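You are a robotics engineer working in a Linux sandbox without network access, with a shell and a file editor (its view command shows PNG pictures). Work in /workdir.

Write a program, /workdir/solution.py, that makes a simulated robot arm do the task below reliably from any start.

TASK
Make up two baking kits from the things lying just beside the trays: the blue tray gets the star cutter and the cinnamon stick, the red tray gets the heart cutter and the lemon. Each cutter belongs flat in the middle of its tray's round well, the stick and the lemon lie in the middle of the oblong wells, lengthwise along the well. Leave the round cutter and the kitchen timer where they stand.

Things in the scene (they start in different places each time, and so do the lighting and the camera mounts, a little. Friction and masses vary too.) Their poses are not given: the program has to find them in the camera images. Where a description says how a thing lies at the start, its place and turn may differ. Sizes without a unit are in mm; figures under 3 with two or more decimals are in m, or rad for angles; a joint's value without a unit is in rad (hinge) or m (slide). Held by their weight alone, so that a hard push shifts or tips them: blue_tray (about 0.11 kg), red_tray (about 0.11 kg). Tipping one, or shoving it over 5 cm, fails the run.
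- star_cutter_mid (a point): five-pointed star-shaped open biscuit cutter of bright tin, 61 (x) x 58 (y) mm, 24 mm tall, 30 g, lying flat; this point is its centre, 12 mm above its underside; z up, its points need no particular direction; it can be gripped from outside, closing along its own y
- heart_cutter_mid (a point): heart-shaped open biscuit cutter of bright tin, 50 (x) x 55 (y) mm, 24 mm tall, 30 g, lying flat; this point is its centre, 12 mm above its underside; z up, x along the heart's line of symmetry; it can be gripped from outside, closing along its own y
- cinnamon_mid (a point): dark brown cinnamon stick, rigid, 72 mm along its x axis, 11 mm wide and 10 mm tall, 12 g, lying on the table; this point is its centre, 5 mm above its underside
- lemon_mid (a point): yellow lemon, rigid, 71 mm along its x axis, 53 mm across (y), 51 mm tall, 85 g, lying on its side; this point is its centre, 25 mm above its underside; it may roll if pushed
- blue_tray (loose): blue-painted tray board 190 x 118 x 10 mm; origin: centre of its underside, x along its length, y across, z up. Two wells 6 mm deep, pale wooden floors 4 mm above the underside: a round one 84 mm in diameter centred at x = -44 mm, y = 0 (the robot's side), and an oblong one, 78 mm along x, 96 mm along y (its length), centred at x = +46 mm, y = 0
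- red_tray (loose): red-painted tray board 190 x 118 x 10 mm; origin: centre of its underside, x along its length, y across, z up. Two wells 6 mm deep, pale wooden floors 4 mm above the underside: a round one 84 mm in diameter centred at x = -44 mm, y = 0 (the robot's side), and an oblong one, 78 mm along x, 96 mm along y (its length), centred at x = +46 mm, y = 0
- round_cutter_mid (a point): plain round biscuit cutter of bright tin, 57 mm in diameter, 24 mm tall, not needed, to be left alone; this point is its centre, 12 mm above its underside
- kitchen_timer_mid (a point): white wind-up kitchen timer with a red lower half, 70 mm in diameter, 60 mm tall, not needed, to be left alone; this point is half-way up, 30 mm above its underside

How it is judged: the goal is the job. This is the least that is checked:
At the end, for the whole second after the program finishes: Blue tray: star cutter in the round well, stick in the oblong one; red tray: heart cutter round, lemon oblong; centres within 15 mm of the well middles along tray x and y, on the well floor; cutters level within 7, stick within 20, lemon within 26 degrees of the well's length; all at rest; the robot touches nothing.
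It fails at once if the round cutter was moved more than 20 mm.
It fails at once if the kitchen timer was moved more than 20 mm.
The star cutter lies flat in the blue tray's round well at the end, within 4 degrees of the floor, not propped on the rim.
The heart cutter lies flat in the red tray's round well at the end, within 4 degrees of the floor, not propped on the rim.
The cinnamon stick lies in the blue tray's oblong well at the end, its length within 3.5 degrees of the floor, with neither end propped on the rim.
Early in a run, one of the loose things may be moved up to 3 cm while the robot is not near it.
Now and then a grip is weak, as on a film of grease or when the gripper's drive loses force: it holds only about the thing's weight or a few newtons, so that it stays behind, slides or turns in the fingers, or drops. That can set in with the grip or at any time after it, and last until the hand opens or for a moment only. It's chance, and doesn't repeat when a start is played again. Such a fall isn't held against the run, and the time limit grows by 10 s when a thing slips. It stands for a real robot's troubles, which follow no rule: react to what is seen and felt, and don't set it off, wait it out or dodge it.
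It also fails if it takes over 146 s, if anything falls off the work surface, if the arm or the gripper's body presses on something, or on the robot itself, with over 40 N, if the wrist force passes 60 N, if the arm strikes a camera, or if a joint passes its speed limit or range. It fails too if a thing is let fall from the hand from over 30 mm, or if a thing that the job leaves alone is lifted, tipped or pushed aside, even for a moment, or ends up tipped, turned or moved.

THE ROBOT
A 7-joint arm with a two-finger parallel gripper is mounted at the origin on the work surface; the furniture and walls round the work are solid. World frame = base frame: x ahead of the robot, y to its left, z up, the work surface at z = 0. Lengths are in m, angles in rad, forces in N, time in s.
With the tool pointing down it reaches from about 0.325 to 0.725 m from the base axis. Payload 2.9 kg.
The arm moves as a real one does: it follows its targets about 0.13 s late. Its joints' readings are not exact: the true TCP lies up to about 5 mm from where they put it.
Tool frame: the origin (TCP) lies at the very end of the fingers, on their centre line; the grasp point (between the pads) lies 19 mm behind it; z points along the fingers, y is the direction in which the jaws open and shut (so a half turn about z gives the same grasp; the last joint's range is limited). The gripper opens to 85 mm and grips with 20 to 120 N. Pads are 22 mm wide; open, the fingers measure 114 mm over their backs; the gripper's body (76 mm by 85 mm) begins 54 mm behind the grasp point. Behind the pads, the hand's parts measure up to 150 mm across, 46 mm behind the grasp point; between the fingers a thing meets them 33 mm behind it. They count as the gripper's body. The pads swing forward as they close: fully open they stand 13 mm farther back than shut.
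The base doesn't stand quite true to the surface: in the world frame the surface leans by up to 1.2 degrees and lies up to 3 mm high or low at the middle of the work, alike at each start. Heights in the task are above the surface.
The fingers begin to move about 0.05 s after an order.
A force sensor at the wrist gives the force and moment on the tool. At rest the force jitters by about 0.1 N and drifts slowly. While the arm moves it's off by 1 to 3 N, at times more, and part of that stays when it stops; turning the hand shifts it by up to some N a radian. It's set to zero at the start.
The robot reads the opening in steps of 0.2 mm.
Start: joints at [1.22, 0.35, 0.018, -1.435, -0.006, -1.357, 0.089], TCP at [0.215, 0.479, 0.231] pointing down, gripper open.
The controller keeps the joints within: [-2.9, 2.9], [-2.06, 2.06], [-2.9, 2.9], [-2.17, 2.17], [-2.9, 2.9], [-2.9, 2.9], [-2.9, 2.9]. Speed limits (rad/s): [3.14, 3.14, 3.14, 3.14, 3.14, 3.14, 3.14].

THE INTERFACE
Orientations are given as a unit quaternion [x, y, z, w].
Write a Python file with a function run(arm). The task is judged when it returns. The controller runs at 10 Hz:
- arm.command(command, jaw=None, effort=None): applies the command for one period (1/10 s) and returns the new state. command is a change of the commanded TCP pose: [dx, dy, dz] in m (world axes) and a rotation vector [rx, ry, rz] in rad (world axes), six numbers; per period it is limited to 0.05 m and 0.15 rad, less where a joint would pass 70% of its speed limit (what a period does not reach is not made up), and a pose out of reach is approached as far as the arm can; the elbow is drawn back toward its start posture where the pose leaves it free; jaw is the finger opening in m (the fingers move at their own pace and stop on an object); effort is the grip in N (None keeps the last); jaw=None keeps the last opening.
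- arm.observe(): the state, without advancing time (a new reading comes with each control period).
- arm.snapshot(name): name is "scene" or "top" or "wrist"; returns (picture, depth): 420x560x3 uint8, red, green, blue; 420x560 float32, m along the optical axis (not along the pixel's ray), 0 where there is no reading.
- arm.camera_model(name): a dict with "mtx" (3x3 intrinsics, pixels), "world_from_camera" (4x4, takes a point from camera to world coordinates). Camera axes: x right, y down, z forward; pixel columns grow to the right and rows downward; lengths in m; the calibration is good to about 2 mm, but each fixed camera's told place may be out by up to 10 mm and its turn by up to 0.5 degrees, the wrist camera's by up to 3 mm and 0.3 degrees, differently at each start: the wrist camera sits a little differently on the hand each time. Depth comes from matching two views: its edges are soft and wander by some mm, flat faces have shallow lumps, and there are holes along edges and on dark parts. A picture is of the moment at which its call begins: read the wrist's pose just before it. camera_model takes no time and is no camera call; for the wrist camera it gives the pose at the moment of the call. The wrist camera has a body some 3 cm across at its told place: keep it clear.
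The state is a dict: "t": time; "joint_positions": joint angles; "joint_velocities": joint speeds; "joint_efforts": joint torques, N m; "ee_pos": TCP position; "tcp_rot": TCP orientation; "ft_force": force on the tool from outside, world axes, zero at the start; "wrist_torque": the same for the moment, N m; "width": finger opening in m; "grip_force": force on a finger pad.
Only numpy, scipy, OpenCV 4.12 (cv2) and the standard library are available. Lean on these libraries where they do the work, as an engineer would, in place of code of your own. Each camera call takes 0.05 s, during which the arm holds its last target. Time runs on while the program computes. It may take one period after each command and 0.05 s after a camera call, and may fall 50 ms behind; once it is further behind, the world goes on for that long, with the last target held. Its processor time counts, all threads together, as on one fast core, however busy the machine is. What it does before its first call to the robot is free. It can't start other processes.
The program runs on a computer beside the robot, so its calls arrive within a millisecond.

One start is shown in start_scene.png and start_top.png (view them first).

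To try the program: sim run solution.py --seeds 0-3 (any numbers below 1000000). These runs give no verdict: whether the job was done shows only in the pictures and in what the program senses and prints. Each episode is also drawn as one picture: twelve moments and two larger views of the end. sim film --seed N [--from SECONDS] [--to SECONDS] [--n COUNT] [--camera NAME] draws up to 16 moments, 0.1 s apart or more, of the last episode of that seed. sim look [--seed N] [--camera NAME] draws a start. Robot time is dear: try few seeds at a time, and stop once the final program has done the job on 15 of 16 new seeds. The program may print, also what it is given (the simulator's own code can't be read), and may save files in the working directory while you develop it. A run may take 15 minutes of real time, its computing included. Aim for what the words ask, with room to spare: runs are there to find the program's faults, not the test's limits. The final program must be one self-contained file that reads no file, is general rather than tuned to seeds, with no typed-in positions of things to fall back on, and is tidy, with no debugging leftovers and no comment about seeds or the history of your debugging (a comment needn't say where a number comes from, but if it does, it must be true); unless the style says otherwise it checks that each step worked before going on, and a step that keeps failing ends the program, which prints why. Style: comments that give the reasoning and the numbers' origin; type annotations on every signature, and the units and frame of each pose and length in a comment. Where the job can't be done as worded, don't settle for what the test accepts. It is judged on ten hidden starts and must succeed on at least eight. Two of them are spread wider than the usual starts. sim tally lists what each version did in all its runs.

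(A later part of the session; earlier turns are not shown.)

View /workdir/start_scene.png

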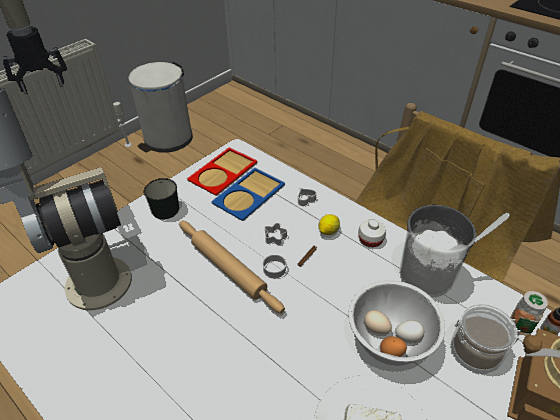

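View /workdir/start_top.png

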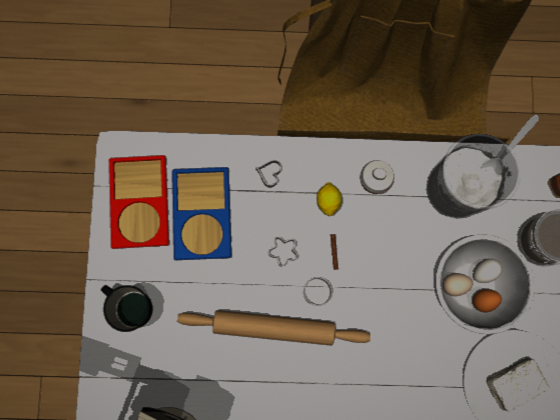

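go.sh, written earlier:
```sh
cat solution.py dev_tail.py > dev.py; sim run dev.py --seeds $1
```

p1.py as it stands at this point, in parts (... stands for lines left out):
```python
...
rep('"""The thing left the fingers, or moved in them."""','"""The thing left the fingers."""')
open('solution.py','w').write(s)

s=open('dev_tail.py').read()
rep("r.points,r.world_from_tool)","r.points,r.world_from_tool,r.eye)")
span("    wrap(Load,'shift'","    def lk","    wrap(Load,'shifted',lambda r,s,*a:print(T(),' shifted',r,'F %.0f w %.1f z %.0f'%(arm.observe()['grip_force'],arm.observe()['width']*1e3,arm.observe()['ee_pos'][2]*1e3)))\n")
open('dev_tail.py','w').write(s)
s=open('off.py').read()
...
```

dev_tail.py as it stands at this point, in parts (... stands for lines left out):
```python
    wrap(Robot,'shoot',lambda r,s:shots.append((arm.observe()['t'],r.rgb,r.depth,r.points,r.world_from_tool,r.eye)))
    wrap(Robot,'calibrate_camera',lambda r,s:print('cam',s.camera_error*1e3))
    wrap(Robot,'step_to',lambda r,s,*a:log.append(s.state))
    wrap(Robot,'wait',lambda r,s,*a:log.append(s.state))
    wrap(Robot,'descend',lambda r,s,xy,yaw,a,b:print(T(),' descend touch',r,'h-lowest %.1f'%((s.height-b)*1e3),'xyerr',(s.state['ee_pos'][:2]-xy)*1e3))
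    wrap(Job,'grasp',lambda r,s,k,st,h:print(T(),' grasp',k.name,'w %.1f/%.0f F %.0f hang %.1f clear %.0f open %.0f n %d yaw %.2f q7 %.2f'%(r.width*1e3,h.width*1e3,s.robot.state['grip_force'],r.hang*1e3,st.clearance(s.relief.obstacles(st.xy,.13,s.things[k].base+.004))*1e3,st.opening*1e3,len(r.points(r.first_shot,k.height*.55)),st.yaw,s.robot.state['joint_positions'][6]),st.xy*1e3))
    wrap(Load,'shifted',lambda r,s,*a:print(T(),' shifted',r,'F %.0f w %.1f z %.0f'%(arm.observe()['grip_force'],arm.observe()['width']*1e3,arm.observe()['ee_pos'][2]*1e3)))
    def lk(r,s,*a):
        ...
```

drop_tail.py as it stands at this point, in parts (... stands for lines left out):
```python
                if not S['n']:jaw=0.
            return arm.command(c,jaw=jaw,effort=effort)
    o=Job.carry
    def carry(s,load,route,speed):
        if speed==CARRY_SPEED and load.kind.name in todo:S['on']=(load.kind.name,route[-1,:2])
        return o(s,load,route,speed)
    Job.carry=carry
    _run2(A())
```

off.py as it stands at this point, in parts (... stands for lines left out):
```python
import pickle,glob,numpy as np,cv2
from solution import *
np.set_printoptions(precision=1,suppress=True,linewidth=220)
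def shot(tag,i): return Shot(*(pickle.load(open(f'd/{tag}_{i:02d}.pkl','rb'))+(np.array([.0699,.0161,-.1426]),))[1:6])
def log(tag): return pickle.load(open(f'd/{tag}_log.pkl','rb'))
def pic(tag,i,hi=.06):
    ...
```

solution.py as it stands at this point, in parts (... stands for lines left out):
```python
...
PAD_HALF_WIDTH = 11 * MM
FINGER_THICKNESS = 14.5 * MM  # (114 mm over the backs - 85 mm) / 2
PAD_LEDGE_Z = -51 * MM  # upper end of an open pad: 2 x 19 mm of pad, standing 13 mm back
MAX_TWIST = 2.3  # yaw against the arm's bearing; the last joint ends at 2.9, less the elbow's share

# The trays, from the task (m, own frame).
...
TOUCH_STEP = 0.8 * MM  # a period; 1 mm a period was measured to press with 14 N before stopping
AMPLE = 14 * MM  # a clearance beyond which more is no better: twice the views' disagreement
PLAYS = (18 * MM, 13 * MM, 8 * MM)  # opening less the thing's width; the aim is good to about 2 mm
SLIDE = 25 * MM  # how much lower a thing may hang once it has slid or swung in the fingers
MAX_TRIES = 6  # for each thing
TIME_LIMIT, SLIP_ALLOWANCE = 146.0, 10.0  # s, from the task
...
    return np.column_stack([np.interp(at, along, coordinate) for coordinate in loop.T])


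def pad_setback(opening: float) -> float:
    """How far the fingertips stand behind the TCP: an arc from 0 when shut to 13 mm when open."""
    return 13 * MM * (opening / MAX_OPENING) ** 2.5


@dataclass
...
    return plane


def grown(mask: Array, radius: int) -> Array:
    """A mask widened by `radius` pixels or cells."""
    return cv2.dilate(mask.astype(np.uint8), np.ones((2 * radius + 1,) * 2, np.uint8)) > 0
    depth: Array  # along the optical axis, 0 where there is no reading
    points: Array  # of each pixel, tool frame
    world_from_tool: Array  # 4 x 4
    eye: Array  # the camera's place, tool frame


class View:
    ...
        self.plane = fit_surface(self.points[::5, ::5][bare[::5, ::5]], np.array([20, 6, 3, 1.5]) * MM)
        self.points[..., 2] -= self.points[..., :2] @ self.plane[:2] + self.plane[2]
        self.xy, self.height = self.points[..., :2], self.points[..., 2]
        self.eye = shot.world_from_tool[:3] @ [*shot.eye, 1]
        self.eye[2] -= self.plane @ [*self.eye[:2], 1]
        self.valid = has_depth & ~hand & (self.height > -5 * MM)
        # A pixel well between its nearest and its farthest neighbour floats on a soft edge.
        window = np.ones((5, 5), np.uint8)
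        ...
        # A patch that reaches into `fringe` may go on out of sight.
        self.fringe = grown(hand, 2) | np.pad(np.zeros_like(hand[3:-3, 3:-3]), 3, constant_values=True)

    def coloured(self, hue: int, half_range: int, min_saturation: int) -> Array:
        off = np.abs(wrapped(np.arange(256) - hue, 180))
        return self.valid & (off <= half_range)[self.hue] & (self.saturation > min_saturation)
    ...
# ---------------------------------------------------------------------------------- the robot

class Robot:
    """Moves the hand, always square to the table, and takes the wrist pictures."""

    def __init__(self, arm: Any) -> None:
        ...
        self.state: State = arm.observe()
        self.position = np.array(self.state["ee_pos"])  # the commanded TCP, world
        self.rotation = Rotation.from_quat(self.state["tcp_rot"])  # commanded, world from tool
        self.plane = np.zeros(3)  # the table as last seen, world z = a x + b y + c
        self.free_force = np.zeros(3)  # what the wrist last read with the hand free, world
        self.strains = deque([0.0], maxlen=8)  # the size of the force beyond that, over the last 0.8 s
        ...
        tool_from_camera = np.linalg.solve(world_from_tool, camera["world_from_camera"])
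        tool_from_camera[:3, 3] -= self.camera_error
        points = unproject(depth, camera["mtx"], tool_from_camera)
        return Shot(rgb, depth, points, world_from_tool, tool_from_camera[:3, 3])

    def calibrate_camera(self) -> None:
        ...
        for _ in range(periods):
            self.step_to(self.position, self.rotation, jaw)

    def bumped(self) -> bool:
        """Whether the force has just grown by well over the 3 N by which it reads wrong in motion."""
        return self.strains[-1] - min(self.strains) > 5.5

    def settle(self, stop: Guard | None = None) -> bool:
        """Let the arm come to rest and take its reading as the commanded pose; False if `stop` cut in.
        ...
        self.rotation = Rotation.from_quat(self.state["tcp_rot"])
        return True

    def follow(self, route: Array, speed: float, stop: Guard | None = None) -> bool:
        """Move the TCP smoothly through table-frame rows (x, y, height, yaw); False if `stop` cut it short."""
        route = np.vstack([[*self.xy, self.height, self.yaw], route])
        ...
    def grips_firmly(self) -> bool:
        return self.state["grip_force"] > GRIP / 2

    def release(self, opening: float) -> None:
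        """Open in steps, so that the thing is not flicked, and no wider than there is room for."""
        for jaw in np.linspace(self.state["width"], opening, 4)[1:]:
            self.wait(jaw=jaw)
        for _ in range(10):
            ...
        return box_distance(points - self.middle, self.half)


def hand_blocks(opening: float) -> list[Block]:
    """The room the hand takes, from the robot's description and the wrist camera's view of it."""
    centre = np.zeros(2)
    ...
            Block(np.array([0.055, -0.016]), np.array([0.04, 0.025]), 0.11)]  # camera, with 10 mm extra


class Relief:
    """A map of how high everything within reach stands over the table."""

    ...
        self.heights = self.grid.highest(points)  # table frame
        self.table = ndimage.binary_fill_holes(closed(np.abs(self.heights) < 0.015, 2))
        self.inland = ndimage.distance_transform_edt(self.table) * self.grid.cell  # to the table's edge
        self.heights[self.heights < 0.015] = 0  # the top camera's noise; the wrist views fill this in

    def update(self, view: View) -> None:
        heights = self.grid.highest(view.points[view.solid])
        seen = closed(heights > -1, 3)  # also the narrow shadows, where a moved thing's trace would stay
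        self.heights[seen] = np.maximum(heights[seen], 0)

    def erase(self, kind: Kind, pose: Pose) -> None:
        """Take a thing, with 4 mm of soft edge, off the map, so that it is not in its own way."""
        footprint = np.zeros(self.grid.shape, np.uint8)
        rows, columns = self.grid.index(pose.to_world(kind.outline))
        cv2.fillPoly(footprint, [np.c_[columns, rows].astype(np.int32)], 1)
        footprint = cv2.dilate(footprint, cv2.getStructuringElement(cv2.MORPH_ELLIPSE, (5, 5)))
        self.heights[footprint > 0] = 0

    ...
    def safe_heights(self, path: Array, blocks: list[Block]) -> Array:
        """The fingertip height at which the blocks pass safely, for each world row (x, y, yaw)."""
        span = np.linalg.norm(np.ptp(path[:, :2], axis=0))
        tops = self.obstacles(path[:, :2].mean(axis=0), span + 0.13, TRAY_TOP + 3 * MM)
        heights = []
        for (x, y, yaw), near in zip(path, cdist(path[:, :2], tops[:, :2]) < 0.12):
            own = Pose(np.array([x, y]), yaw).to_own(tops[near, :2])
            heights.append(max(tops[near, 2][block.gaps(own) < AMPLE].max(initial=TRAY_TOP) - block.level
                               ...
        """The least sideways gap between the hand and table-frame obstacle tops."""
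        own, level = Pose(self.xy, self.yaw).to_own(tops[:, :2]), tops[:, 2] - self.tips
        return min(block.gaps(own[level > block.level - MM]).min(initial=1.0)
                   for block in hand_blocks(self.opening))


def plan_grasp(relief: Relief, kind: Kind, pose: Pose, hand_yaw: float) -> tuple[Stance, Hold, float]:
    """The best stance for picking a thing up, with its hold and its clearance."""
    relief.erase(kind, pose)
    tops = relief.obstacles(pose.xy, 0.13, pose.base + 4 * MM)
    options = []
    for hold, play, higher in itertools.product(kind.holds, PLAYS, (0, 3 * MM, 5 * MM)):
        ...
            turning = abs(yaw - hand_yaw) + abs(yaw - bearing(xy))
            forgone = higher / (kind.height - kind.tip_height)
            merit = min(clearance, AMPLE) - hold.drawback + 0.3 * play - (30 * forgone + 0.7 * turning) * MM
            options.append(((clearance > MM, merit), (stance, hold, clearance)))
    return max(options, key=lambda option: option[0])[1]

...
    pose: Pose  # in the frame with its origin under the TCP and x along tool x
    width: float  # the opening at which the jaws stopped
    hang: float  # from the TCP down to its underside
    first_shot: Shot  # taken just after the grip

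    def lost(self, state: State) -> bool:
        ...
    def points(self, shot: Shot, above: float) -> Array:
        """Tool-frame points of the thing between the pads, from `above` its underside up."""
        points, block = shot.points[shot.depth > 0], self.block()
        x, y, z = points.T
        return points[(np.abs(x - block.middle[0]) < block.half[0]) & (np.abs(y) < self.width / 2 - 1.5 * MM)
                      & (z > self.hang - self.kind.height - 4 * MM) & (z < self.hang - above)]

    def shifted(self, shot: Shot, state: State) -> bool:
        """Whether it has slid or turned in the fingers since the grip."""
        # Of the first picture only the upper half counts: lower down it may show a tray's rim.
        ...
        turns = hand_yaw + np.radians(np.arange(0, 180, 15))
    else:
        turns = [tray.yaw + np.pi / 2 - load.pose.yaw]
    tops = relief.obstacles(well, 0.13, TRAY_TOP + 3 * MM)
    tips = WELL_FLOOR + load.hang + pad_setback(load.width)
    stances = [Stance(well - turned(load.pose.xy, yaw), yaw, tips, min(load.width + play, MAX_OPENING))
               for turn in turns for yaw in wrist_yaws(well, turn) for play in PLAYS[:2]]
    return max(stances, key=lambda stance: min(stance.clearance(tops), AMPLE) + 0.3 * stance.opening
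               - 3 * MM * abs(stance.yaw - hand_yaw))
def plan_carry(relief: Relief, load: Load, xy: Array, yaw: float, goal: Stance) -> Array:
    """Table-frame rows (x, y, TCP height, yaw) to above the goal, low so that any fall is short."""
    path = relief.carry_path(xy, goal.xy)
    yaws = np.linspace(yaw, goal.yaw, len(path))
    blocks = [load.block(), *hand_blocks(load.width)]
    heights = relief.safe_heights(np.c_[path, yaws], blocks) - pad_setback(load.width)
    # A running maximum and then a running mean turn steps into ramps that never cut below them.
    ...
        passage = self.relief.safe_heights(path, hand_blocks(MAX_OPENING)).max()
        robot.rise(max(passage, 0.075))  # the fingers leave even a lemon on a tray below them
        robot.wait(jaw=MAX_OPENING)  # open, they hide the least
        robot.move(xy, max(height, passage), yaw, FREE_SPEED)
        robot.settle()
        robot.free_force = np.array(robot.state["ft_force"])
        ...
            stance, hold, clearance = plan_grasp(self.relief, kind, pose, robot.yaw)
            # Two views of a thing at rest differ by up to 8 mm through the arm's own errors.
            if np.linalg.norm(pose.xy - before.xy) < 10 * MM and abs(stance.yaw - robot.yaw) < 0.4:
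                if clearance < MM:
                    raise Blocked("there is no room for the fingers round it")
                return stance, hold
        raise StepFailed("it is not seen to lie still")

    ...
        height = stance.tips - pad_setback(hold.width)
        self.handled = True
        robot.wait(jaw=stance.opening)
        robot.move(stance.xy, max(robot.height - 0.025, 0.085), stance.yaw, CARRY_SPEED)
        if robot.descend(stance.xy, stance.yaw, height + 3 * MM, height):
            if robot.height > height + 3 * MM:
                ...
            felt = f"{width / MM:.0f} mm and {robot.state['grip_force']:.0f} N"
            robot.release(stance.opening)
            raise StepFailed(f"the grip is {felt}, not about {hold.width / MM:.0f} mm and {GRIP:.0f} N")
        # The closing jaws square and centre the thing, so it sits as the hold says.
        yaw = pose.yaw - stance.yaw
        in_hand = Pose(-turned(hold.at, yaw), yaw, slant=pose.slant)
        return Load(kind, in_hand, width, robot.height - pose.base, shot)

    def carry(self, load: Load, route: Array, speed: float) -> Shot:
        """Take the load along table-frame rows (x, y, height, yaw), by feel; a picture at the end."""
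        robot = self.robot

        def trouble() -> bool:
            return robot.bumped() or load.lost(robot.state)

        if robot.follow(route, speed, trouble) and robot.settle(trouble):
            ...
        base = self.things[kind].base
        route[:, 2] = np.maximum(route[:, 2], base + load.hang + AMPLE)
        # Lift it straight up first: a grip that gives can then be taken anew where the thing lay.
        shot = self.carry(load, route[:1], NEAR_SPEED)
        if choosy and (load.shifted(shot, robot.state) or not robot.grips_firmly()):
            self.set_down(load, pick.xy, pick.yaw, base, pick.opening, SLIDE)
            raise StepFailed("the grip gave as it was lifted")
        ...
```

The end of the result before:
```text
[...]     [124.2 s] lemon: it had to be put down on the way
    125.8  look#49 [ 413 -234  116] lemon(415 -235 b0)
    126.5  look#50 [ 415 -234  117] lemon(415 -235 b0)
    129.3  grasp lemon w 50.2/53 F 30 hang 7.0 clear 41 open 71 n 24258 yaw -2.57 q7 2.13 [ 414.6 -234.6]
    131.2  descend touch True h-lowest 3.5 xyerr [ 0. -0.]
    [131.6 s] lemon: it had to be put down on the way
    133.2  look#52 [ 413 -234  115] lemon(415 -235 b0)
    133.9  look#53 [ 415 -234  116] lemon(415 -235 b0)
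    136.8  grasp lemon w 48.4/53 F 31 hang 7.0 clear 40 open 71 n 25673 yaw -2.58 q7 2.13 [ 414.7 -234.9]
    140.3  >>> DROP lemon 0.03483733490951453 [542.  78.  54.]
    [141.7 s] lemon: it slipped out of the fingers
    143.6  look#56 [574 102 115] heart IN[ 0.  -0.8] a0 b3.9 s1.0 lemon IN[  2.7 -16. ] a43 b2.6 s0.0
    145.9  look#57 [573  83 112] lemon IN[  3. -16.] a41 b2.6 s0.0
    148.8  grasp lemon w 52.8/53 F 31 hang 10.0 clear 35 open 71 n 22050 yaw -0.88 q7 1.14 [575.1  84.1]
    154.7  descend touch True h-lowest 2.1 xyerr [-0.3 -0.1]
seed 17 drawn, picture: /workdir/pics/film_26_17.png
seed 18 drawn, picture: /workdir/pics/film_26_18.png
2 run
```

```bash
cd /workdir; python3 -c "
from off import *
trace('954159',64.2,65.9);print();trace('215308',121.2,122.8)
for tag in '954159 215308 366207 752278 259574 926324 130610 700098'.split():
    L=log(tag);f=np.array([s['ft_force'] for s in L]);z=np.array([s['ee_pos'][2] for s in L])
    d=[np.linalg.norm(f[i]-f[i-8:i],axis=1).max() for i in range(8,len(L)) if z[i-8:i+1].min()>.028]
    print(tag,np.sort(d)[-6:])
sheet([('954159',3,.2),('954159',41,.2),('215308',5,.2),('215308',7,.2)])
"
```

View /workdir/m.png

```text
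64.2 [ 493.  -345.7    7.7] w 77.0 F 0.0 [ 1.1 -0.3  0.2]
64.3 [ 493.  -345.7    7.7] w 71.3 F 0.0 [ 0.6 -0.4  0.1]
64.5 [ 492.9 -345.7    7.7] w 57.0 F 4.0 [0.8 0.3 3.8]
64.5 [ 492.9 -345.7    7.7] w 57.0 F 4.0 [0.8 0.3 3.8]
64.5 [ 494.  -346.3    8.1] w 55.6 F 31.2 [1.2 0.1 8.7]
64.5 [ 494.  -346.3    8.1] w 55.6 F 31.2 [1.2 0.1 8.7]
64.7 [ 494.  -346.3    8.2] w 55.6 F 31.0 [ 1.  -0.5  7. ]
64.7 [ 494.  -346.3    8.2] w 55.6 F 31.0 [ 1.  -0.5  7. ]
64.8 [ 494.  -346.3    8.1] w 55.6 F 31.0 [ 1.2 -0.7  6.9]
64.8 [ 494.  -346.3    8.1] w 55.6 F 31.0 [ 1.2 -0.7  6.9]
64.9 [ 494.  -346.3    8.1] w 55.6 F 31.0 [ 1.1 -0.3  6.8]
64.9 [ 494.  -346.3    8.1] w 55.6 F 31.0 [ 1.1 -0.3  6.8]
65.0 [ 494.  -346.3    8.2] w 55.6 F 31.0 [ 1.  -0.4  7.2]
65.1 [ 494.  -346.3    8.2] w 55.6 F 31.0 [ 2.3 -1.   6.2]
65.2 [ 493.9 -346.2    8.2] w 55.6 F 31.0 [ 2.2 -0.8  6. ]
65.3 [ 493.9 -346.2    8.2] w 55.6 F 31.0 [ 2.1 -1.   5.9]
65.4 [ 493.9 -346.2    8.2] w 55.6 F 31.0 [ 2.1 -0.8  5.9]
65.4 [ 493.9 -346.2    8.2] w 55.6 F 31.0 [ 2.1 -0.8  5.9]
65.5 [ 493.9 -346.2    8.2] w 55.6 F 31.0 [ 2.3 -1.2  6.3]
65.6 [ 493.9 -346.2    8.2] w 55.6 F 30.9 [ 1.3 -0.7  5.6]
65.6 [ 493.9 -346.2    8.2] w 55.6 F 30.9 [ 1.3 -0.7  5.6]
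65.7 [ 493.9 -346.2    8.2] w 55.6 F 30.9 [ 1.4 -0.7  5.5]
65.7 [ 493.9 -346.2    8.2] w 55.6 F 30.9 [ 1.4 -0.7  5.5]
65.8 [ 493.9 -346.2    8.2] w 55.6 F 30.9 [ 1.1 -0.8  5.4]
65.8 [ 493.9 -346.2    8.2] w 55.6 F 30.9 [ 1.1 -0.8  5.4]
65.9 [ 493.9 -346.2    8.2] w 55.6 F 30.9 [ 1.6 -0.5  5.6]

121.2 [ 414.3 -234.1   13.5] w 71.0 F 0.0 [ 0.8 -0.7  0. ]
121.3 [ 414.2 -234.1   13.3] w 65.1 F 0.0 [ 0.7 -1.  -0.1]
121.4 [ 413.8 -233.8   13.3] w 50.7 F 23.8 [ 2.4  0.2 15.6]
121.4 [ 413.8 -233.8   13.3] w 50.7 F 23.8 [ 2.4  0.2 15.6]
121.5 [ 414.  -233.9   13.5] w 50.2 F 30.2 [ 0.4 -0.6 11.1]
121.5 [ 414.  -233.9   13.5] w 50.2 F 30.2 [ 0.4 -0.6 11.1]
121.6 [ 414.  -233.9   13.5] w 50.2 F 30.3 [-0.1  0.1 12.4]
121.6 [ 414.  -233.9   13.5] w 50.2 F 30.3 [-0.1  0.1 12.4]
121.7 [ 414.  -233.9   13.5] w 50.2 F 30.4 [-1.5  0.7 14. ]
121.7 [ 414.  -233.9   13.5] w 50.2 F 30.4 [-1.5  0.7 14. ]
121.9 [ 414.  -233.9   13.5] w 50.2 F 30.6 [-2.3  1.2 16.3]
121.9 [ 414.  -233.9   13.5] w 50.2 F 30.6 [-2.3  1.2 16.3]
122.0 [ 414.  -233.9   13.4] w 50.2 F 30.7 [-3.   1.6 16.8]
122.1 [ 414.  -233.9   13.6] w 50.1 F 30.2 [ 0.1 -0.8  5.4]
122.2 [ 414.  -233.9   13.6] w 50.1 F 30.3 [-0.2 -0.2  6.9]
122.3 [ 414.  -233.9   13.6] w 50.1 F 30.5 [-0.9  0.1  8.6]
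122.4 [ 414.  -233.9   13.5] w 50.1 F 30.5 [-1.4  0.6  9.5]
122.4 [ 414.  -233.9   13.5] w 50.1 F 30.5 [-1.4  0.6  9.5]
122.5 [ 414.  -233.9   13.5] w 50.1 F 30.6 [-1.8  0.9 10.8]
122.6 [ 414.  -233.9   13.5] w 50.1 F 30.7 [-2.   0.6 11.2]
122.6 [ 414.  -233.9   13.5] w 50.1 F 30.7 [-2.   0.6 11.2]
122.7 [ 414.  -233.9   13.5] w 50.1 F 30.5 [-0.5  0.   9.8]
122.7 [ 414.  -233.9   13.5] w 50.1 F 30.5 [-0.5  0.   9.8]
122.8 [ 414.  -233.9   13.5] w 50.1 F 30.5 [-0.4  0.2 10. ]
122.8 [ 414.  -233.9   13.5] w 50.1 F 30.5 [-0.4  0.2 10. ]
954159 [4.7 4.7 4.7 4.8 5.5 5.9]
215308 [4.2 4.4 4.5 4.7 4.8 4.8]
366207 [25.7 26.1 26.1 26.3 26.3 26.5]
752278 [3.4 3.4 3.5 3.6 3.9 4. ]
259574 [3.9 3.9 4.  4.6 4.9 5.3]
926324 [3.5 3.6 3.6 3.8 3.8 3.8]
130610 [3.6 3.6 3.8 3.9 4.  4.3]
700098 [3.8 3.9 3.9 4.2 4.2 4.7]
```

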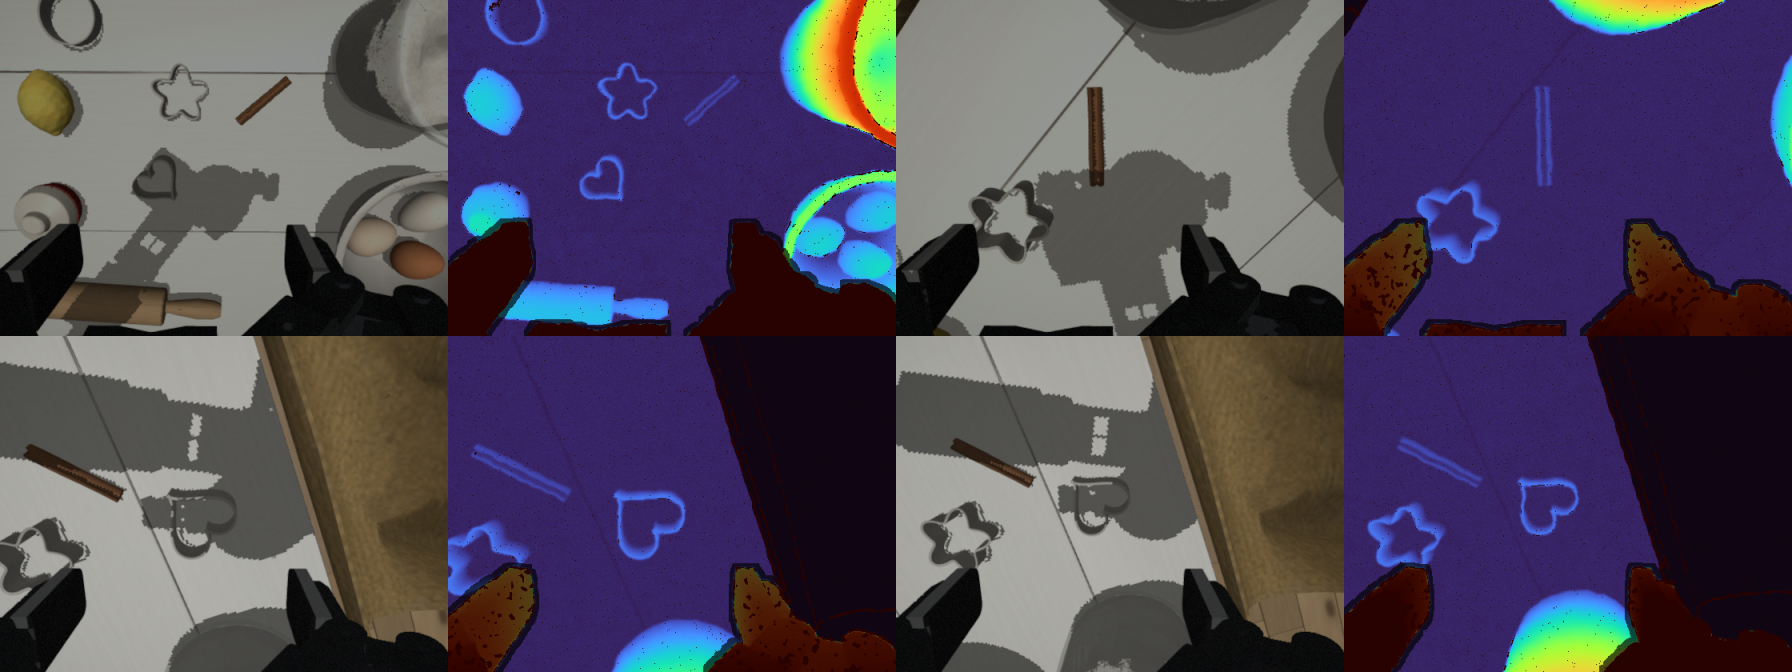

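```bash
cd /workdir; cat ed.py - > p5.py <<'E'
# guard
rep('''    def bumped(self) -> bool:
        """Whether the force has just grown by well over the 3 N by which it reads wrong in motion."""
        return self.strains[-1] - min(self.strains) > 5.5
''','''    def bumped(self, limit: float = 5.5) -> bool:
        """Whether the force has just grown by `limit` (N); in motion it reads 3 N wrong, at times more."""
        return self.strains[-1] - min(self.strains) > limit
''')
rep('''    def carry(self, load: Load, route: Array, speed: float) -> Shot:
        """Take the load along table-frame rows (x, y, height, yaw), by feel; a picture at the end."""''',
'''    def carry(self, load: Load, route: Array, speed: float, bump: float = 8.0) -> Shot:
        """Take the load along table-frame rows (x, y, height, yaw) and return a picture from the end.

        It stops if the jaws fall shut or the force grows by `bump` (N); free moves reached 6 N.
        """''')
rep('robot.bumped() or load','robot.bumped(bump) or load')
rep('''        shot = self.carry(load, route[:1], NEAR_SPEED)
''','''        # The force says nothing here, as the closing pads have pressed the thing onto the table.
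        shot = self.carry(load, route[:1], NEAR_SPEED, bump=np.inf)
''')
# map
rep('''    eye: Array  # the camera's place, tool frame
''','''    tool_from_camera: Array  # 4 x 4
    mtx: Array  # intrinsics, pixels
''')
rep('world_from_tool, tool_from_camera[:3, 3])','world_from_tool, tool_from_camera, camera["mtx"])')
span('''        self.eye = shot''','''        self.valid =''','''        table_from_world = np.eye(4)
        table_from_world[2, [0, 1, 3]] = -self.plane
        table_from_camera = table_from_world @ shot.world_from_tool @ shot.tool_from_camera
        self.eye = table_from_camera[:3, 3]
        self.projection = shot.mtx @ np.linalg.inv(table_from_camera)[:3]
''')
rep('''    def coloured(self''','''    def covers(self, points: Array) -> Array:
        """Which table-frame points fall inside the picture and beside the hand."""
        x, y, depth = self.projection @ np.c_[points, np.ones(len(points))].T
        pixels = np.array([y, x]) / np.maximum(depth, MM)
        return (depth > MM) & ~ndimage.map_coordinates(self.fringe, pixels, order=0, mode="nearest")

    def coloured(self''')
rep('''        self.heights[seen] = np.maximum(heights[seen], 0)
''','''        # Seeing the foot of something tall says nothing of its top, if that is out of the picture.
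        old = self.heights[seen]
        kept = np.where(view.covers(np.c_[self.cells[seen], old]), 0, old)
        self.heights[seen] = np.maximum(heights[seen], kept)
''')
rep('''the wrist views fill this in
''','''the wrist views fill this in
        # Until the wrist has seen it, what is taller than the timer is widened by that camera's error.
        tall = np.where(self.heights > 0.07, self.heights, 0)
        self.heights = np.maximum(self.heights, cv2.dilate(tall, disc(5)))
''')
rep('cv2.dilate(footprint, cv2.getStructuringElement(cv2.MORPH_ELLIPSE, (5, 5)))','cv2.dilate(footprint, disc(2))')
rep('''def grown(''','''def disc(radius: int) -> Array:
    """A round kernel with a radius in cells."""
    return cv2.getStructuringElement(cv2.MORPH_ELLIPSE, (2 * radius + 1,) * 2)


def grown(''')
# pitch
rep("MAX_TWIST = 2.3 ","MAX_TWIST = 2.45 ")
rep('''SLIDE = 25''','''PITCH = 0.3  # about tool y, to lean away from something tall; it moves the camera by 4 cm
SLIDE = 25''')
rep('"""Moves the hand, always square to the table, and','"""Moves the hand, square to the table but for its pitch, and')
rep('''        self.plane = np.zeros(3)  # the table as''','''        self.pitch = 0.0  # about tool y; positive leans the hand away from the camera's side
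        self.plane = np.zeros(3)  # the table as''')
span('''    def follow(self''','''    def rise(''','''    def follow(self, route: Array, speed: float, stop: Guard | None = None, pitch: float | None = None) -> bool:
        """Move the TCP smoothly through table-frame rows (x, y, height, yaw); False if `stop` cut in."""
        pitches = np.full(len(route), self.pitch if pitch is None else pitch)
        route = np.vstack([[*self.xy, self.height, self.yaw, self.pitch], np.c_[route, pitches]])
        legs = np.diff(route, axis=0)
        lengths = np.linalg.norm(legs[:, :3], axis=1)
        turns = np.abs(legs[:, 3:]) @ [1, 2.5]  # pitching swings the whole forearm, so it goes slower
        schedule = np.r_[0, np.cumsum(np.maximum(lengths / speed, turns / TURN_SPEED))]
        # The cubic ease peaks at 1.5 times its mean speed; the root keeps to 1.2 m/s^2.
        duration = max(1.5 * schedule[-1], np.sqrt(5 * lengths.sum()))
        lean = Rotation.from_rotvec([self.plane[1], -self.plane[0], 0])
        for time in np.linspace(0, 1, int(10 * duration) + 2)[1:]:
            eased = (3 * time ** 2 - 2 * time ** 3) * schedule[-1]
            x, y, height, yaw, self.pitch = (np.interp(eased, schedule, column) for column in route.T)
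            self.step_to(np.array([x, y, self.plane @ [x, y, 1] + height]),
                         lean * Rotation.from_euler("xyz", [np.pi, -self.pitch, yaw]))
            if stop and stop():
                return False
        return True

    def move(self, xy: Array, height: float, yaw: float, speed: float, stop: Guard | None = None,
             pitch: float | None = None) -> bool:
        """Move the TCP straight to a table-frame pose; False if `stop` cut in."""
        return self.follow(np.array([[*xy, height, yaw]]), speed, stop, pitch)

''')
span('def hand_blocks','class Relief','''def hand_blocks(opening: float, pitch: float = 0.0) -> list[Block]:
    """The room the hand takes, from the robot's description and the wrist camera's view of it."""
    jaw = opening / 2
    # Middle xy, half size xy, and the lowest and highest level over the fingertips when upright.
    parts = [((0, 0), (PAD_HALF_WIDTH, jaw + FINGER_THICKNESS), (0, 0.03)),  # fingers
             ((0, 0), (0.02, jaw + 0.022), (0.03, 0.04)),  # lower links
             ((0, 0), (0.02, jaw + 0.033), (0.04, 0.052)),  # upper links
             ((0, 0), (0.02, min(jaw + 0.045, 0.075)), (0.052, 0.072)),  # their joints
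             ((0, 0), (0.02, 0.075), (0.072 - pad_setback(opening), 0.12)),  # knuckles
             ((0, 0), (0.04, 0.043), (0.06, 0.2)),  # body and wrist
             ((0.055, -0.016), (0.04, 0.025), (0.11, 0.16))]  # camera and bracket, with 10 mm extra
    blocks = []
    for (x, y), (half_x, half_y), levels in parts:
        side_view = turned(list(itertools.product((x - half_x, x + half_x), levels)), pitch)
        (back, level), front = side_view.min(axis=0), side_view[:, 0].max()
        blocks.append(Block(np.array([(back + front) / 2, y]), np.array([(front - back) / 2, half_y]), level))
    return blocks


''')
rep('span + 0.13, TRAY_TOP','span + 0.16, TRAY_TOP')
rep('tops[:, :2]) < 0.12)','tops[:, :2]) < 0.16)')
rep('''    opening: float

    def clearance''','''    opening: float
    pitch: float

    def clearance''')
rep('for block in hand_blocks(self.opening))','for block in hand_blocks(self.opening, self.pitch))')
span('''    tops = relief.obstacles(pose.xy''','''            options.append''','''    tops = relief.obstacles(pose.xy, 0.18, pose.base + 4 * MM)
    options = []
    for hold, play, higher, pitch in itertools.product(kind.holds, PLAYS, (0, 3 * MM, 5 * MM), (0, PITCH, -PITCH)):
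        # Pitched, a pad's corner dips, and the TCP stands aside from where the pads touch.
        tips = kind.tip_height + higher + PAD_HALF_WIDTH * np.sin(abs(pitch))
        aside = ((kind.height - tips) / 2 + pad_setback(hold.width)) * np.tan(pitch)
        for yaw in wrist_yaws(pose.xy, pose.yaw + hold.yaw):
            xy = pose.to_world(hold.at) + turned([aside, 0], yaw)
            stance = Stance(xy, yaw, pose.base + tips, min(hold.width + play, MAX_OPENING), pitch)
            clearance = stance.clearance(tops)
            # Room comes first; then a full and upright grip, a wide opening, and little turning.
            cost = (30 * higher / (kind.height - kind.tip_height) + 25 * abs(pitch)
                    + 1.2 * abs(yaw - hand_yaw) + 0.7 * abs(yaw - bearing(xy)))  # in mm of clearance
            merit = min(clearance, AMPLE) - hold.drawback + 0.3 * play - cost * MM
''')
rep('''    first_shot: Shot''','''    pitch: float  # of the hand, to be kept until it lets go
    first_shot: Shot''')
span('''        x, y, z = points.T
        return points[(np.abs(x - block''','''    def shifted''','''        ahead, up = turned(points[:, [0, 2]] * [1, -1], self.pitch).T
        between = (np.abs(ahead - block.middle[0]) < block.half[0]) & (np.abs(points[:, 1]) < self.width / 2 - 1.5 * MM)
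        return points[between & (up + self.hang > above) & (up + self.hang < self.kind.height + 4 * MM)]

''')
rep('relief.obstacles(well, 0.13,','relief.obstacles(well, 0.18,')
rep('''tips, min(load.width + play, MAX_OPENING))
''','''tips, min(load.width + play, MAX_OPENING), load.pitch)
''')
rep('*hand_blocks(load.width)]','*hand_blocks(load.width, load.pitch)]')
rep('''    yaws = np.linspace(yaw, goal.yaw, len(path))
''','''    bearings = np.arctan2(path[:, 1], path[:, 0])  # an even twist keeps the last joint within its range
    yaws = bearings + np.linspace(yaw - bearings[0], goal.yaw - bearings[-1], len(path))
''')
rep('yaw, FREE_SPEED)','yaw, FREE_SPEED, pitch=0.0)')
rep('robot.move(stance.xy, max(robot.height - 0.025, 0.085), stance.yaw, CARRY_SPEED)','robot.move(stance.xy, robot.height, stance.yaw, CARRY_SPEED, pitch=stance.pitch)')
span('''        # The closing jaws square''','''    def carry(self''','''        in_hand = Pose(turned(pose.xy - stance.xy, -stance.yaw), pose.yaw - stance.yaw, slant=pose.slant)
        return Load(kind, in_hand, width, robot.height - pose.base, stance.pitch, shot)

''')
rep('''                if clearance < MM:
''','''                if clearance < MM:
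                    self.look_around(pose.xy)  # a better map of tall neighbours may help the next try
''')
open('solution.py','w').write(s)
s=open('dev_tail.py').read()
rep("r.eye)","r.tool_from_camera,r.mtx)")
rep("    wrap(Robot,'wait',lambda r,s,*a:log.append(s.state))\n","")
rep(",st.xy*1e3))",",st.xy*1e3,'pitch',st.pitch))")
open('dev_tail.py','w').write(s)
s=open('drop_tail.py').read()
rep("def carry(s,load,route,speed):","def carry(s,load,route,speed,**k):");rep("o(s,load,route,speed)","o(s,load,route,speed,**k)")
open('drop_tail.py','w').write(s)
s=open('off.py').read()
rep("+(np.array([.0699,.0161,-.1426]),))[1:6]",")[1:]")
open('off.py','w').write(s)
E
python3 p5.py; bash go.sh 17 > o17; cat o17; grep -q Traceback o17 || bash go.sh 18,2 | grep -vE "shifted False|touch False"
```

```text
seed 17: ran (90.0 s, 3.0 s of it while the program computed)
  peaks (forces smoothed over 0.04 s; joint_speed as a share of its limit): {'wrist_N': 11.2, 'joint_speed': 0.5}
  printed:
    tag 954159
    cam [ 2.5 -1.2 -1.7]
      3.5  look#1 [417  -1 254] lemon(484 -206 b0)
      5.4  look#2 [509 -34 255] lemon(484 -206 b0)
      8.0  look#3 [ 375 -310  256] heart(390 -321 b0) star (491 -349 b0) cinna(483 -440 b0)
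     10.2  look#4 [ 387 -314  114] heart(390 -321 b0)
     12.8  descend touch False h-lowest 0.0 xyerr [-0.1  0. ]
     13.4  grasp heart cutter w 47.9/48 F 32 hang 5.9 clear 37 open 66 n 4859 yaw -0.02 q7 -0.59 [ 388.3 -314.6] pitch 0
     14.3  shifted False F 4 w 48.4 z 56
     16.5  descend touch True h-lowest 21.1 xyerr [-0.4  0.6]
    [ 17.0 s] heart cutter: the grip gave as it was lifted
     18.6  look#7 [ 387 -313  114] heart(368 -292 b0)
     21.8  look#8 [ 374 -293  115] heart(368 -291 b0)
     24.5  descend touch False h-lowest 0.0 xyerr [ 0.3 -0.5]
     25.1  grasp heart cutter w 47.7/48 F 32 hang 5.9 clear 50 open 66 n 4334 yaw -1.50 q7 0.88 [ 374.5 -292.7] pitch 0
     25.8  shifted False F 31 w 47.7 z 36
     29.6  shifted False F 31 w 47.7 z 36
     31.3  descend touch True h-lowest 4.6 xyerr [-1. -0.]
     33.4  look#13 [420 -37 114] heart IN[-0.4  0.7] a0 b3.8 s0.9
    [ 33.2 s] heart cutter: in place
     36.0  look#14 [ 488 -347  114] star (491 -348 b0) cinna(484 -439 b1)
     38.9  descend touch False h-lowest -0.0 xyerr [ 0.5 -0.3]
     39.6  grasp star cutter w 55.6/59 F 30 hang 3.8 clear 53 open 77 n 5941 yaw -2.23 q7 1.70 [ 489.  -346.4] pitch 0
     40.5  shifted False F 30 w 55.6 z 54
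     46.5  shifted False F 30 w 55.6 z 35
     48.1  descend touch True h-lowest 5.3 xyerr [-0.7 -0.2]
     50.2  look#19 [478 106 114] star  IN[-1.1  0.2] a0 b3.9 s0.6
    [ 50.0 s] star cutter: in place
     53.0  look#20 [ 467 -422  115] cinna(483 -440 b1)
     56.6  descend touch False h-lowest 0.0 xyerr [0.1 0.2]
     57.2  grasp cinnamon stick w 9.2/11 F 30 hang 5.7 clear 18 open 29 n 1108 yaw -0.87 q7 0.30 [ 473.1 -427.9] pitch 0.3
     57.9  shifted False F 29 w 9.2 z 33
     64.6  shifted False F 29 w 9.2 z 34
     66.4  descend touch True h-lowest 3.8 xyerr [-0.  -0.3]
     69.1  look#25 [572 120 112] star  IN[-0.5 -0.1] a0 b3.9 s0.7 cinna IN[ 0.4 -1. ] a1 b4.9 s0.5
    [ 69.0 s] cinnamon stick: in place
     72.5  look#26 [ 484 -206  114] lemon(484 -206 b0)
     75.3  descend touch False h-lowest 0.0 xyerr [ 1.5 -0.5]
     76.0  grasp lemon w 50.2/53 F 31 hang 7.0 clear 40 open 71 n 22356 yaw 0.15 q7 -0.45 [ 484.1 -206.3] pitch 0
     76.7  shifted False F 31 w 50.2 z 36
     81.0  shifted False F 31 w 50.2 z 35
     83.2  descend touch True h-lowest 5.5 xyerr [ 2.6 -0. ]
     85.3  look#31 [507 -36 115] heart IN[0.4 1.6] a0 b3.5 s0.9 lemon IN[ 2.6 -2.1] a0 b4.5 s0.0
    [ 85.1 s] lemon: in place
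     88.6  look#32 [493  34 254] heart IN[-0.   1.6] a0 b2.0 s3.0 star  IN[-0.7  0.5] a0 b2.2 s2.6 cinna IN[ 0.8 -1.5] a1 b4.3 s0.3 lemon IN[ 2.9 -2. ] a1 b4.6 s0.0
    [ 88.4 s] both kits are made up
seed 17 drawn, picture: /workdir/pics/film_27_17.png
1 run
seed 18: ran (88.42 s, 3.47 s of it while the program computed)
  peaks (forces smoothed over 0.04 s; joint_speed as a share of its limit): {'wrist_N': 17.15, 'joint_speed': 0.41}
  printed:
    tag 215308
    cam [-0.9 -0.2 -2. ]
      3.4  look#1 [420   1 246]
      5.5  look#2 [527 -49 254] lemon(414 -232 b0)
      8.0  look#3 [ 366 -304  255] star (426 -411 b0) cinna(480 -361 b0) lemon(413 -234 b1)
     10.3  look#4 [ 531 -319  254] heart(552 -418 b0) cinna(480 -360 b0) lemon(414 -233 b0)
     13.2  look#5 [ 557 -418  114] heart(552 -418 b0) cinna(480 -360 b0)
     16.3  grasp heart cutter w 47.9/48 F 31 hang 5.9 clear 13 open 66 n 5695 yaw 1.22 q7 -1.72 [ 558.8 -419. ] pitch 0
     24.7  descend touch True h-lowest 2.9 xyerr [-0.4 -0.1]
     26.8  look#10 [489 101 114] heart IN[ 0.  -0.4] a0 b4.0 s0.9
    [ 26.6 s] heart cutter: in place
     30.1  look#11 [ 429 -411  113] star (426 -411 b0) cinna(480 -361 b1)
     33.6  grasp star cutter w 55.6/59 F 32 hang 3.8 clear 30 open 77 n 7039 yaw 1.32 q7 -1.99 [ 428.9 -411.5] pitch 0
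     40.9  descend touch True h-lowest 3.5 xyerr [-0.8  0. ]
     43.0  look#16 [398 -72 114] star  IN[-0.2 -0.4] a0 b3.8 s0.8
    [ 42.8 s] star cutter: in place
     47.1  look#17 [ 480 -360  115] cinna(480 -360 b0)
    [ 51.3 s] cinnamon stick: the grip is 10 mm and 7 N, not about 11 mm and 30 N
     53.0  look#19 [ 480 -360  115] cinna(480 -360 b0)
     53.7  look#20 [ 480 -360  115] cinna(480 -360 b1)
     56.8  grasp cinnamon stick w 9.5/11 F 31 hang 2.4 clear 92 open 29 n 1056 yaw -0.84 q7 0.30 [ 480.3 -360.4] pitch 0
     63.7  descend touch True h-lowest 3.9 xyerr [-0.3 -0. ]
     65.7  look#25 [485 -78 113] star  IN[ 0.1 -1.3] a0 b4.0 s0.7 cinna IN[-0.4  0.1] a-0 b4.7 s0.6
    [ 65.6 s] cinnamon stick: in place
     68.1  look#26 [ 413 -233  114] lemon(414 -234 b0)
     71.5  grasp lemon w 50.2/53 F 31 hang 7.0 clear 40 open 71 n 23553 yaw -2.58 q7 2.11 [ 413.9 -233.7] pitch 0
     79.5  descend touch True h-lowest 5.3 xyerr [-0.8 -0.2]
     81.6  look#31 [572 103 113] heart IN[ 0.3 -1.4] a0 b3.7 s0.9 lemon IN[0. 0.] a-1 b4.6 s0.0
    [ 81.4 s] lemon: in place
     84.8  look#32 [484  14 254] heart IN[-0.1 -0.5] a0 b2.1 s1.6 cinna IN[0.3 0.3] a0 b4.0 s1.4 lemon IN[-0.1 -0.1] a2 b4.8 s0.0
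     87.0  look#33 [397 -75 115] star  IN[-0.  -0.8] a0 b3.7 s0.6 cinna IN[-0.2  0.4] a0 b4.8 s0.5
    [ 86.8 s] star cutter: in place
    [ 86.8 s] both kits are made up
seed 2: ran (80.88 s, 2.83 s of it while the program computed)
  peaks (forces smoothed over 0.04 s; joint_speed as a share of its limit): {'wrist_N': 12.06, 'joint_speed': 0.6}
  printed:
    tag 651385
    cam [-1.4 -0.2  0.5]
      3.4  look#1 [420  -4 259]
      5.6  look#2 [530 -96 254] heart(367 -342 b0) cinna(530 -312 b0)
      8.0  look#3 [ 354 -316  256] heart(365 -343 b0) lemon(377 -275 b0)
     10.3  look#4 [ 534 -313  254] heart(367 -343 b0) star (505 -441 b0) cinna(529 -313 b0) lemon(377 -274 b0)
     13.2  look#5 [ 359 -337  115] heart(366 -343 b0) lemon(377 -274 b0)
     16.2  grasp heart cutter w 47.7/48 F 32 hang 5.9 clear 22 open 66 n 3890 yaw 1.19 q7 -1.84 [ 360.7 -338.8] pitch 0
     22.5  descend touch True h-lowest 3.7 xyerr [-0.5  0.1]
     24.6  look#10 [ 474 -114  113] heart IN[-0.9  0.2] a0 b3.8 s1.0
    [ 24.4 s] heart cutter: in place
     28.0  look#11 [ 507 -445  183] star (504 -441 b0)
     32.4  grasp star cutter w 55.9/59 F 32 hang 3.8 clear 3 open 77 n 6430 yaw 1.19 q7 -1.79 [ 507.1 -442.2] pitch 0
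     42.8  descend touch True h-lowest 3.5 xyerr [-1.2 -0.2]
     44.8  look#16 [460  35 113] star  IN[-1.1 -0. ] a0 b3.8 s0.3
    [ 44.7 s] star cutter: in place
     49.3  look#17 [ 541 -333  114] cinna(530 -312 b1)
     53.1  grasp cinnamon stick w 9.2/11 F 31 hang 2.4 clear 13 open 29 n 457 yaw -1.08 q7 0.61 [ 540.9 -333. ] pitch 0
     59.1  descend touch True h-lowest 5.0 xyerr [-0.4 -0.3]
     61.2  look#22 [546   5 113] cinna IN[-0.1  0.3] a-0 b4.8 s0.7
    [ 61.0 s] cinnamon stick: in place
     63.5  look#23 [ 377 -274  116] lemon(377 -274 b0)
     66.6  grasp lemon w 50.2/53 F 30 hang 7.0 clear 62 open 71 n 23452 yaw -0.56 q7 0.02 [ 377.  -273.9] pitch 0
     74.0  descend touch True h-lowest 4.1 xyerr [-0.3 -0.1]
     76.1  look#28 [ 570 -126  112] heart IN[-0.4 -0.1] a0 b3.9 s0.9 lemon IN[ 0.2 -0.9] a1 b4.6 s0.0
    [ 75.9 s] lemon: in place
     79.5  look#29 [514 -44 254] heart IN[-0.6  0.3] a0 b2.1 s1.7 star  IN[-0.6 -0.8] a0 b2.7 s1.7 cinna IN[-0.1  1.5] a0 b4.0 s1.1 lemon IN[0.5 0.2] a-0 b4.6 s0.0
    [ 79.3 s] both kits are made up
seed 2 drawn, picture: /workdir/pics/film_29_2.png
seed 18 drawn, picture: /workdir/pics/film_29_18.png
2 run
```

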